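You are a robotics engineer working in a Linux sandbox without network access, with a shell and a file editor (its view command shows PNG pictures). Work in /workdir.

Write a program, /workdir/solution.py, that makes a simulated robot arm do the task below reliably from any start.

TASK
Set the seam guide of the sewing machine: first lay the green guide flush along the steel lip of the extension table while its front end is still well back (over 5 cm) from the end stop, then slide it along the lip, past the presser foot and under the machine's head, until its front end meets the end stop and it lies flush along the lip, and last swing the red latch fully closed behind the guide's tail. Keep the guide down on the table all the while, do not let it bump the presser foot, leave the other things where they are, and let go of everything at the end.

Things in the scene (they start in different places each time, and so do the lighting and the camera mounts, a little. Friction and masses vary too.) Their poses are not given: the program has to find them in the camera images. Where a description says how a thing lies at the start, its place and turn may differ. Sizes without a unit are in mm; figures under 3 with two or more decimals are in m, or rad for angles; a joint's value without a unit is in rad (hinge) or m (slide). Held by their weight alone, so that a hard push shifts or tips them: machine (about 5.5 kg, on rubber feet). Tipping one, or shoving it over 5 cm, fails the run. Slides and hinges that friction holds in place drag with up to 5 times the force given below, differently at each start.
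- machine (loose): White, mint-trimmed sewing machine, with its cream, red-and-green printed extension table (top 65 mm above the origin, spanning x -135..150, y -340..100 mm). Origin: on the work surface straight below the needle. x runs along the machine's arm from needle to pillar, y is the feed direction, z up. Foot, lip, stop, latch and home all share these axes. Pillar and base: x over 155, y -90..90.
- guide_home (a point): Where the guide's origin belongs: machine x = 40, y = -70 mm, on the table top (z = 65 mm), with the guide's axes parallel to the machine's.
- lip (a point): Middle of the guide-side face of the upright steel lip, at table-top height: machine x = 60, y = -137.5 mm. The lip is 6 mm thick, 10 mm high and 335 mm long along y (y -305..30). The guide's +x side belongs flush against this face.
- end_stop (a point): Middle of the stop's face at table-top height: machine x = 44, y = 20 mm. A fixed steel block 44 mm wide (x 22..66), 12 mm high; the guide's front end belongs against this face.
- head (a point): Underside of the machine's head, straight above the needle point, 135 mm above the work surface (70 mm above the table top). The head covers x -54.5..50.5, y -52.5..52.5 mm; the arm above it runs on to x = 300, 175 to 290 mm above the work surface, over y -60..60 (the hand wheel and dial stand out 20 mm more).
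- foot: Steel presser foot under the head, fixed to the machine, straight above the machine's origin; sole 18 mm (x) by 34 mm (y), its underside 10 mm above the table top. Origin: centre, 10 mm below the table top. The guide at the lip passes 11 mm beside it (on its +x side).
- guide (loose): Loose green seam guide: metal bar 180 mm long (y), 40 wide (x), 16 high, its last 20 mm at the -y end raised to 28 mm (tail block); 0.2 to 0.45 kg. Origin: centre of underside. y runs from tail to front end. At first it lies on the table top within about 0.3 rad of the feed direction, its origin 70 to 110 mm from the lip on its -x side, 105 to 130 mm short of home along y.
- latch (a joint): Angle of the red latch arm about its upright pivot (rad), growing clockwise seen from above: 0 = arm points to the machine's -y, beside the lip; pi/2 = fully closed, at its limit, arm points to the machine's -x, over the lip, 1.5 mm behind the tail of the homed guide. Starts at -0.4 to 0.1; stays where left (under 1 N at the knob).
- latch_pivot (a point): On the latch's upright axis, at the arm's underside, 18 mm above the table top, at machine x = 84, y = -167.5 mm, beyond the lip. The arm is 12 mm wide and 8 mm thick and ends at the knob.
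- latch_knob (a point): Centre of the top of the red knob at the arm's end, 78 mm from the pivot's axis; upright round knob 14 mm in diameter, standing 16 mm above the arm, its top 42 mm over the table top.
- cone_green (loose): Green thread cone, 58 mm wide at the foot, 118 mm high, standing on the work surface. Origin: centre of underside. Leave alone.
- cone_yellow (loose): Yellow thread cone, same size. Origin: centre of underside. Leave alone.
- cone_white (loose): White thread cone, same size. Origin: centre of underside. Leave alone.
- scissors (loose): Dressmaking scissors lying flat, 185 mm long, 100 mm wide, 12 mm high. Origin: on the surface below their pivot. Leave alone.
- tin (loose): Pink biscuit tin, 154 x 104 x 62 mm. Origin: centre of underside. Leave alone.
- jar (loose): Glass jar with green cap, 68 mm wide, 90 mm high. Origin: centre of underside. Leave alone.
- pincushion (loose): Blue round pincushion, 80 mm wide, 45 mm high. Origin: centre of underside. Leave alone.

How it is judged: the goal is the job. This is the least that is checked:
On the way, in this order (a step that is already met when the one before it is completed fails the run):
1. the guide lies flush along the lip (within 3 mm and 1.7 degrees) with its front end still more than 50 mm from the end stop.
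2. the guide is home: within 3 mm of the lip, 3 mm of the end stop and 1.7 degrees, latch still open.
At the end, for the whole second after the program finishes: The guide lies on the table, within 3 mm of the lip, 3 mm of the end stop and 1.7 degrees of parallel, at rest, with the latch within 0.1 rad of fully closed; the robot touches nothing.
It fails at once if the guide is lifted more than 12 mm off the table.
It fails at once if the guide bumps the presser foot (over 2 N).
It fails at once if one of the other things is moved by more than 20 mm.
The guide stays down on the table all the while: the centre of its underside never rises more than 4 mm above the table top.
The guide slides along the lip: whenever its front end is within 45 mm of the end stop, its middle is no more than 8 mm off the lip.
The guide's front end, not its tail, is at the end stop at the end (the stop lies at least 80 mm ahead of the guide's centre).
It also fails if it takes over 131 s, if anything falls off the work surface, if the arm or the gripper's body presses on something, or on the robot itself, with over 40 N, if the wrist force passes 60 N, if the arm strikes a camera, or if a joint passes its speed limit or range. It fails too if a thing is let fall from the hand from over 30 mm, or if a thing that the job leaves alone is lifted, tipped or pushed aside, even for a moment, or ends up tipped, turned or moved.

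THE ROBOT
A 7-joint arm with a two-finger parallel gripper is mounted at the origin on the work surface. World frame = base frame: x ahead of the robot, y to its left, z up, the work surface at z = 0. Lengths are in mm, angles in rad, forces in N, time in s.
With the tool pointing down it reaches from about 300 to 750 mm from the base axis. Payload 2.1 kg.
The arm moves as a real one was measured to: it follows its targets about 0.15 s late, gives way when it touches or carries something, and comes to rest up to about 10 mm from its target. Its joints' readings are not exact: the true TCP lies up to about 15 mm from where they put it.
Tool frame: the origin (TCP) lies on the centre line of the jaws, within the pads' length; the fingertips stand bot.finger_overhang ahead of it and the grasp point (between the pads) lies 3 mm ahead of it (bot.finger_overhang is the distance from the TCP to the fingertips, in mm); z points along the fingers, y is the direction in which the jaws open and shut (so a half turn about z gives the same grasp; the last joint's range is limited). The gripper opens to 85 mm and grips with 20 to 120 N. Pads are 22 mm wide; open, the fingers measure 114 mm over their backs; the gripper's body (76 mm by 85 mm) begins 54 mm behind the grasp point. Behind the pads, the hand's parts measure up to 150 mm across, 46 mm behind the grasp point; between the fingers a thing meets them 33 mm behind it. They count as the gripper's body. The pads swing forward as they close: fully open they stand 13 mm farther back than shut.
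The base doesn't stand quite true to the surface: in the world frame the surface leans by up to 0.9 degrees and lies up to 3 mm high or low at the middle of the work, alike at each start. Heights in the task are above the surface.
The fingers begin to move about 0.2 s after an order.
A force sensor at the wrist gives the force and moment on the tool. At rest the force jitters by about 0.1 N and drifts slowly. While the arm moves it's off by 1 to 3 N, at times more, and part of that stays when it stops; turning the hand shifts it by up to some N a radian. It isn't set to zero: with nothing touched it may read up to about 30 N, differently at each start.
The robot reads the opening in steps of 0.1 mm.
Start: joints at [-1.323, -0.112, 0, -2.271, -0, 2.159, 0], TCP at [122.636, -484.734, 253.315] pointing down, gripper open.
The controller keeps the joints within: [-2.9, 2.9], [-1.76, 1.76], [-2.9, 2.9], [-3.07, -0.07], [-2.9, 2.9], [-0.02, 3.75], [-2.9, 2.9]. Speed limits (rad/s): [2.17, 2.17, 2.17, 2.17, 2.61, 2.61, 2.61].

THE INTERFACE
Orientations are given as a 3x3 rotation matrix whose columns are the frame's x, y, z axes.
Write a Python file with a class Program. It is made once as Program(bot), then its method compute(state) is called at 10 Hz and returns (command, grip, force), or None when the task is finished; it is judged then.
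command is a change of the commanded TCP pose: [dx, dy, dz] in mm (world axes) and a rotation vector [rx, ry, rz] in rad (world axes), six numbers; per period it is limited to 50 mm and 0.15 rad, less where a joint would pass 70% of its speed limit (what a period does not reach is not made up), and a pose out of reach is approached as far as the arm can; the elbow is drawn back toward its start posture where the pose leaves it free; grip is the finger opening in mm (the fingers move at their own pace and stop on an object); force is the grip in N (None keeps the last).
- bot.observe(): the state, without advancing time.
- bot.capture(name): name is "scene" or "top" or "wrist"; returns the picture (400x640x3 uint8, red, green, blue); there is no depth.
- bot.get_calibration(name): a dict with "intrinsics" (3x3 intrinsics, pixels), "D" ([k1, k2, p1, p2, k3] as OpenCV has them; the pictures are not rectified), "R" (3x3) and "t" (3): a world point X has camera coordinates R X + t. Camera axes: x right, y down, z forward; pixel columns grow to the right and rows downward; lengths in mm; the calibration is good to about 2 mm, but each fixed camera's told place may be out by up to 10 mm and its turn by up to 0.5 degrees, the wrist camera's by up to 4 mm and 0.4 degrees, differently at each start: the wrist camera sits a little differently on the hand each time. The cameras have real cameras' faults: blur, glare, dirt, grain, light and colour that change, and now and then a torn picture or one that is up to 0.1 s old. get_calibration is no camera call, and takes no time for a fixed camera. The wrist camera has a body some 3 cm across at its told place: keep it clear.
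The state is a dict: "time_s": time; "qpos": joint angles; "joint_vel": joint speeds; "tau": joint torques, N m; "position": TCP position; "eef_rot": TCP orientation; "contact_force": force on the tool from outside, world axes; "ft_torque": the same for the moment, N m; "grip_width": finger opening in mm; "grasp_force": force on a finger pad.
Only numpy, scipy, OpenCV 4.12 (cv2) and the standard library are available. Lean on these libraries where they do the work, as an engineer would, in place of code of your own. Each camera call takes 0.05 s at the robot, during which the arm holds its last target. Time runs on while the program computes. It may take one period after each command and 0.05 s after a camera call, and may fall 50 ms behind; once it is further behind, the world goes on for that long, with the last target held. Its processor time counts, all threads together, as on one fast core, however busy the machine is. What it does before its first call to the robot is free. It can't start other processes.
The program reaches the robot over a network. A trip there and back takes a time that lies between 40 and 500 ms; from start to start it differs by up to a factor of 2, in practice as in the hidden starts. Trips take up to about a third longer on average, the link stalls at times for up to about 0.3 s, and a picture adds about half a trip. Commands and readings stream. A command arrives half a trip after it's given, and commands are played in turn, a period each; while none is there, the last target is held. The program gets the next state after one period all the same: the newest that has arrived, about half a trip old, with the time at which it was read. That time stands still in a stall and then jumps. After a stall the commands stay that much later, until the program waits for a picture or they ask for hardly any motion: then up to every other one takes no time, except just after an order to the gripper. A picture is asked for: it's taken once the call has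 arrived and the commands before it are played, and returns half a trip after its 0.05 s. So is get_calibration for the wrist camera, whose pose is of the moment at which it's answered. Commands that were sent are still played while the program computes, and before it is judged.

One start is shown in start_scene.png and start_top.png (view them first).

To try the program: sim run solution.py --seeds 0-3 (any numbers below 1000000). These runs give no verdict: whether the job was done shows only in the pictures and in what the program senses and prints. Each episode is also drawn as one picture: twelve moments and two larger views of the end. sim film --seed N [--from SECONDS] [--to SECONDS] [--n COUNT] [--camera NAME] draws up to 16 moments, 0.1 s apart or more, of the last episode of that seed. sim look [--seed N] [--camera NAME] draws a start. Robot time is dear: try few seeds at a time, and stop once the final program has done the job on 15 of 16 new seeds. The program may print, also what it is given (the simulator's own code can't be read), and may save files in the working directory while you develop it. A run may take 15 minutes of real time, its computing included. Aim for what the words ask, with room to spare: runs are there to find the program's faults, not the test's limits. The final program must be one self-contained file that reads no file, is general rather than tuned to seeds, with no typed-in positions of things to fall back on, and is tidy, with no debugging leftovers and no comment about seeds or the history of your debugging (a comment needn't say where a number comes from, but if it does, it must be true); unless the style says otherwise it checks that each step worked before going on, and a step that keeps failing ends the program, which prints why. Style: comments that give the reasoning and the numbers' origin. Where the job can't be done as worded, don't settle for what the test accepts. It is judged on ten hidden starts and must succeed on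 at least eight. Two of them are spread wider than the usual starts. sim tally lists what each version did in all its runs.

View /workdir/start_scene.png

View /workdir/start_top.png

```bash
cd /workdir; ls -la; sim --help; sim run --help; sim film --help; sim look --help; nproc; python3 -c "import cv2,scipy;print(cv2.__version__,scipy.__version__)"; python3 -c "import matplotlib"
```

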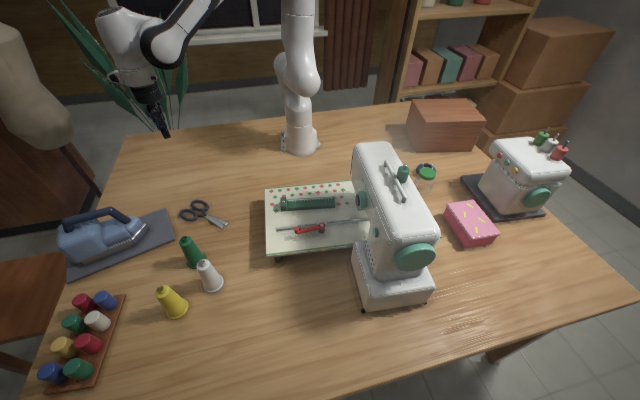

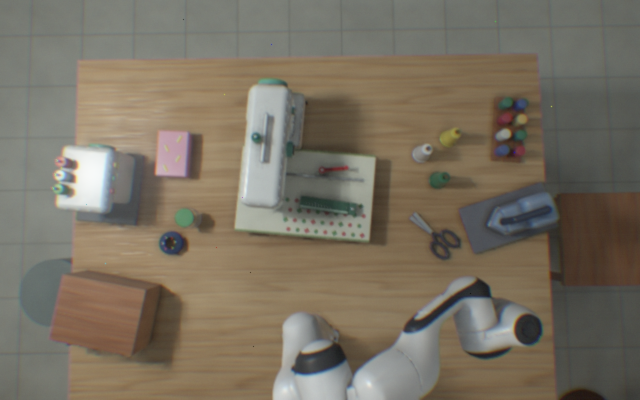

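```text
total 596
drwxr-xr-x  3 agent agent   4096 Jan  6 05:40 .
drwxr-xr-x 23 root  root    4096 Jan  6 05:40 ..
drwxr-xr-x  2 agent agent   4096 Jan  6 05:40 pics
-rw-r--r--  1 agent agent 321897 Jan  1  1970 start_scene.png
-rw-r--r--  1 agent agent 274090 Jan  1  1970 start_top.png
usage: sim [-h] {run,look,film,tally} ...

positional arguments:
  {run,look,film,tally}

options:
  -h, --help            show this help message and exit
usage: sim run [-h] [--seeds SEEDS] [--film] program

positional arguments:
  program

options:
  -h, --help     show this help message and exit
  --seeds SEEDS
  --film
usage: sim film [-h] [--seed SEED] [--from START] [--to STOP] [--n N]
                [--camera CAMERA]

options:
  -h, --help       show this help message and exit
  --seed SEED
  --from START
  --to STOP
  --n N
  --camera CAMERA
usage: sim look [-h] [--seed SEED] [--camera CAMERA]

options:
  -h, --help       show this help message and exit
  --seed SEED
  --camera CAMERA
4
4.12.0 1.16.1
Traceback (most recent call last):
  File "<string>", line 1, in <module>
    import matplotlib
ModuleNotFoundError: No module named 'matplotlib'
```

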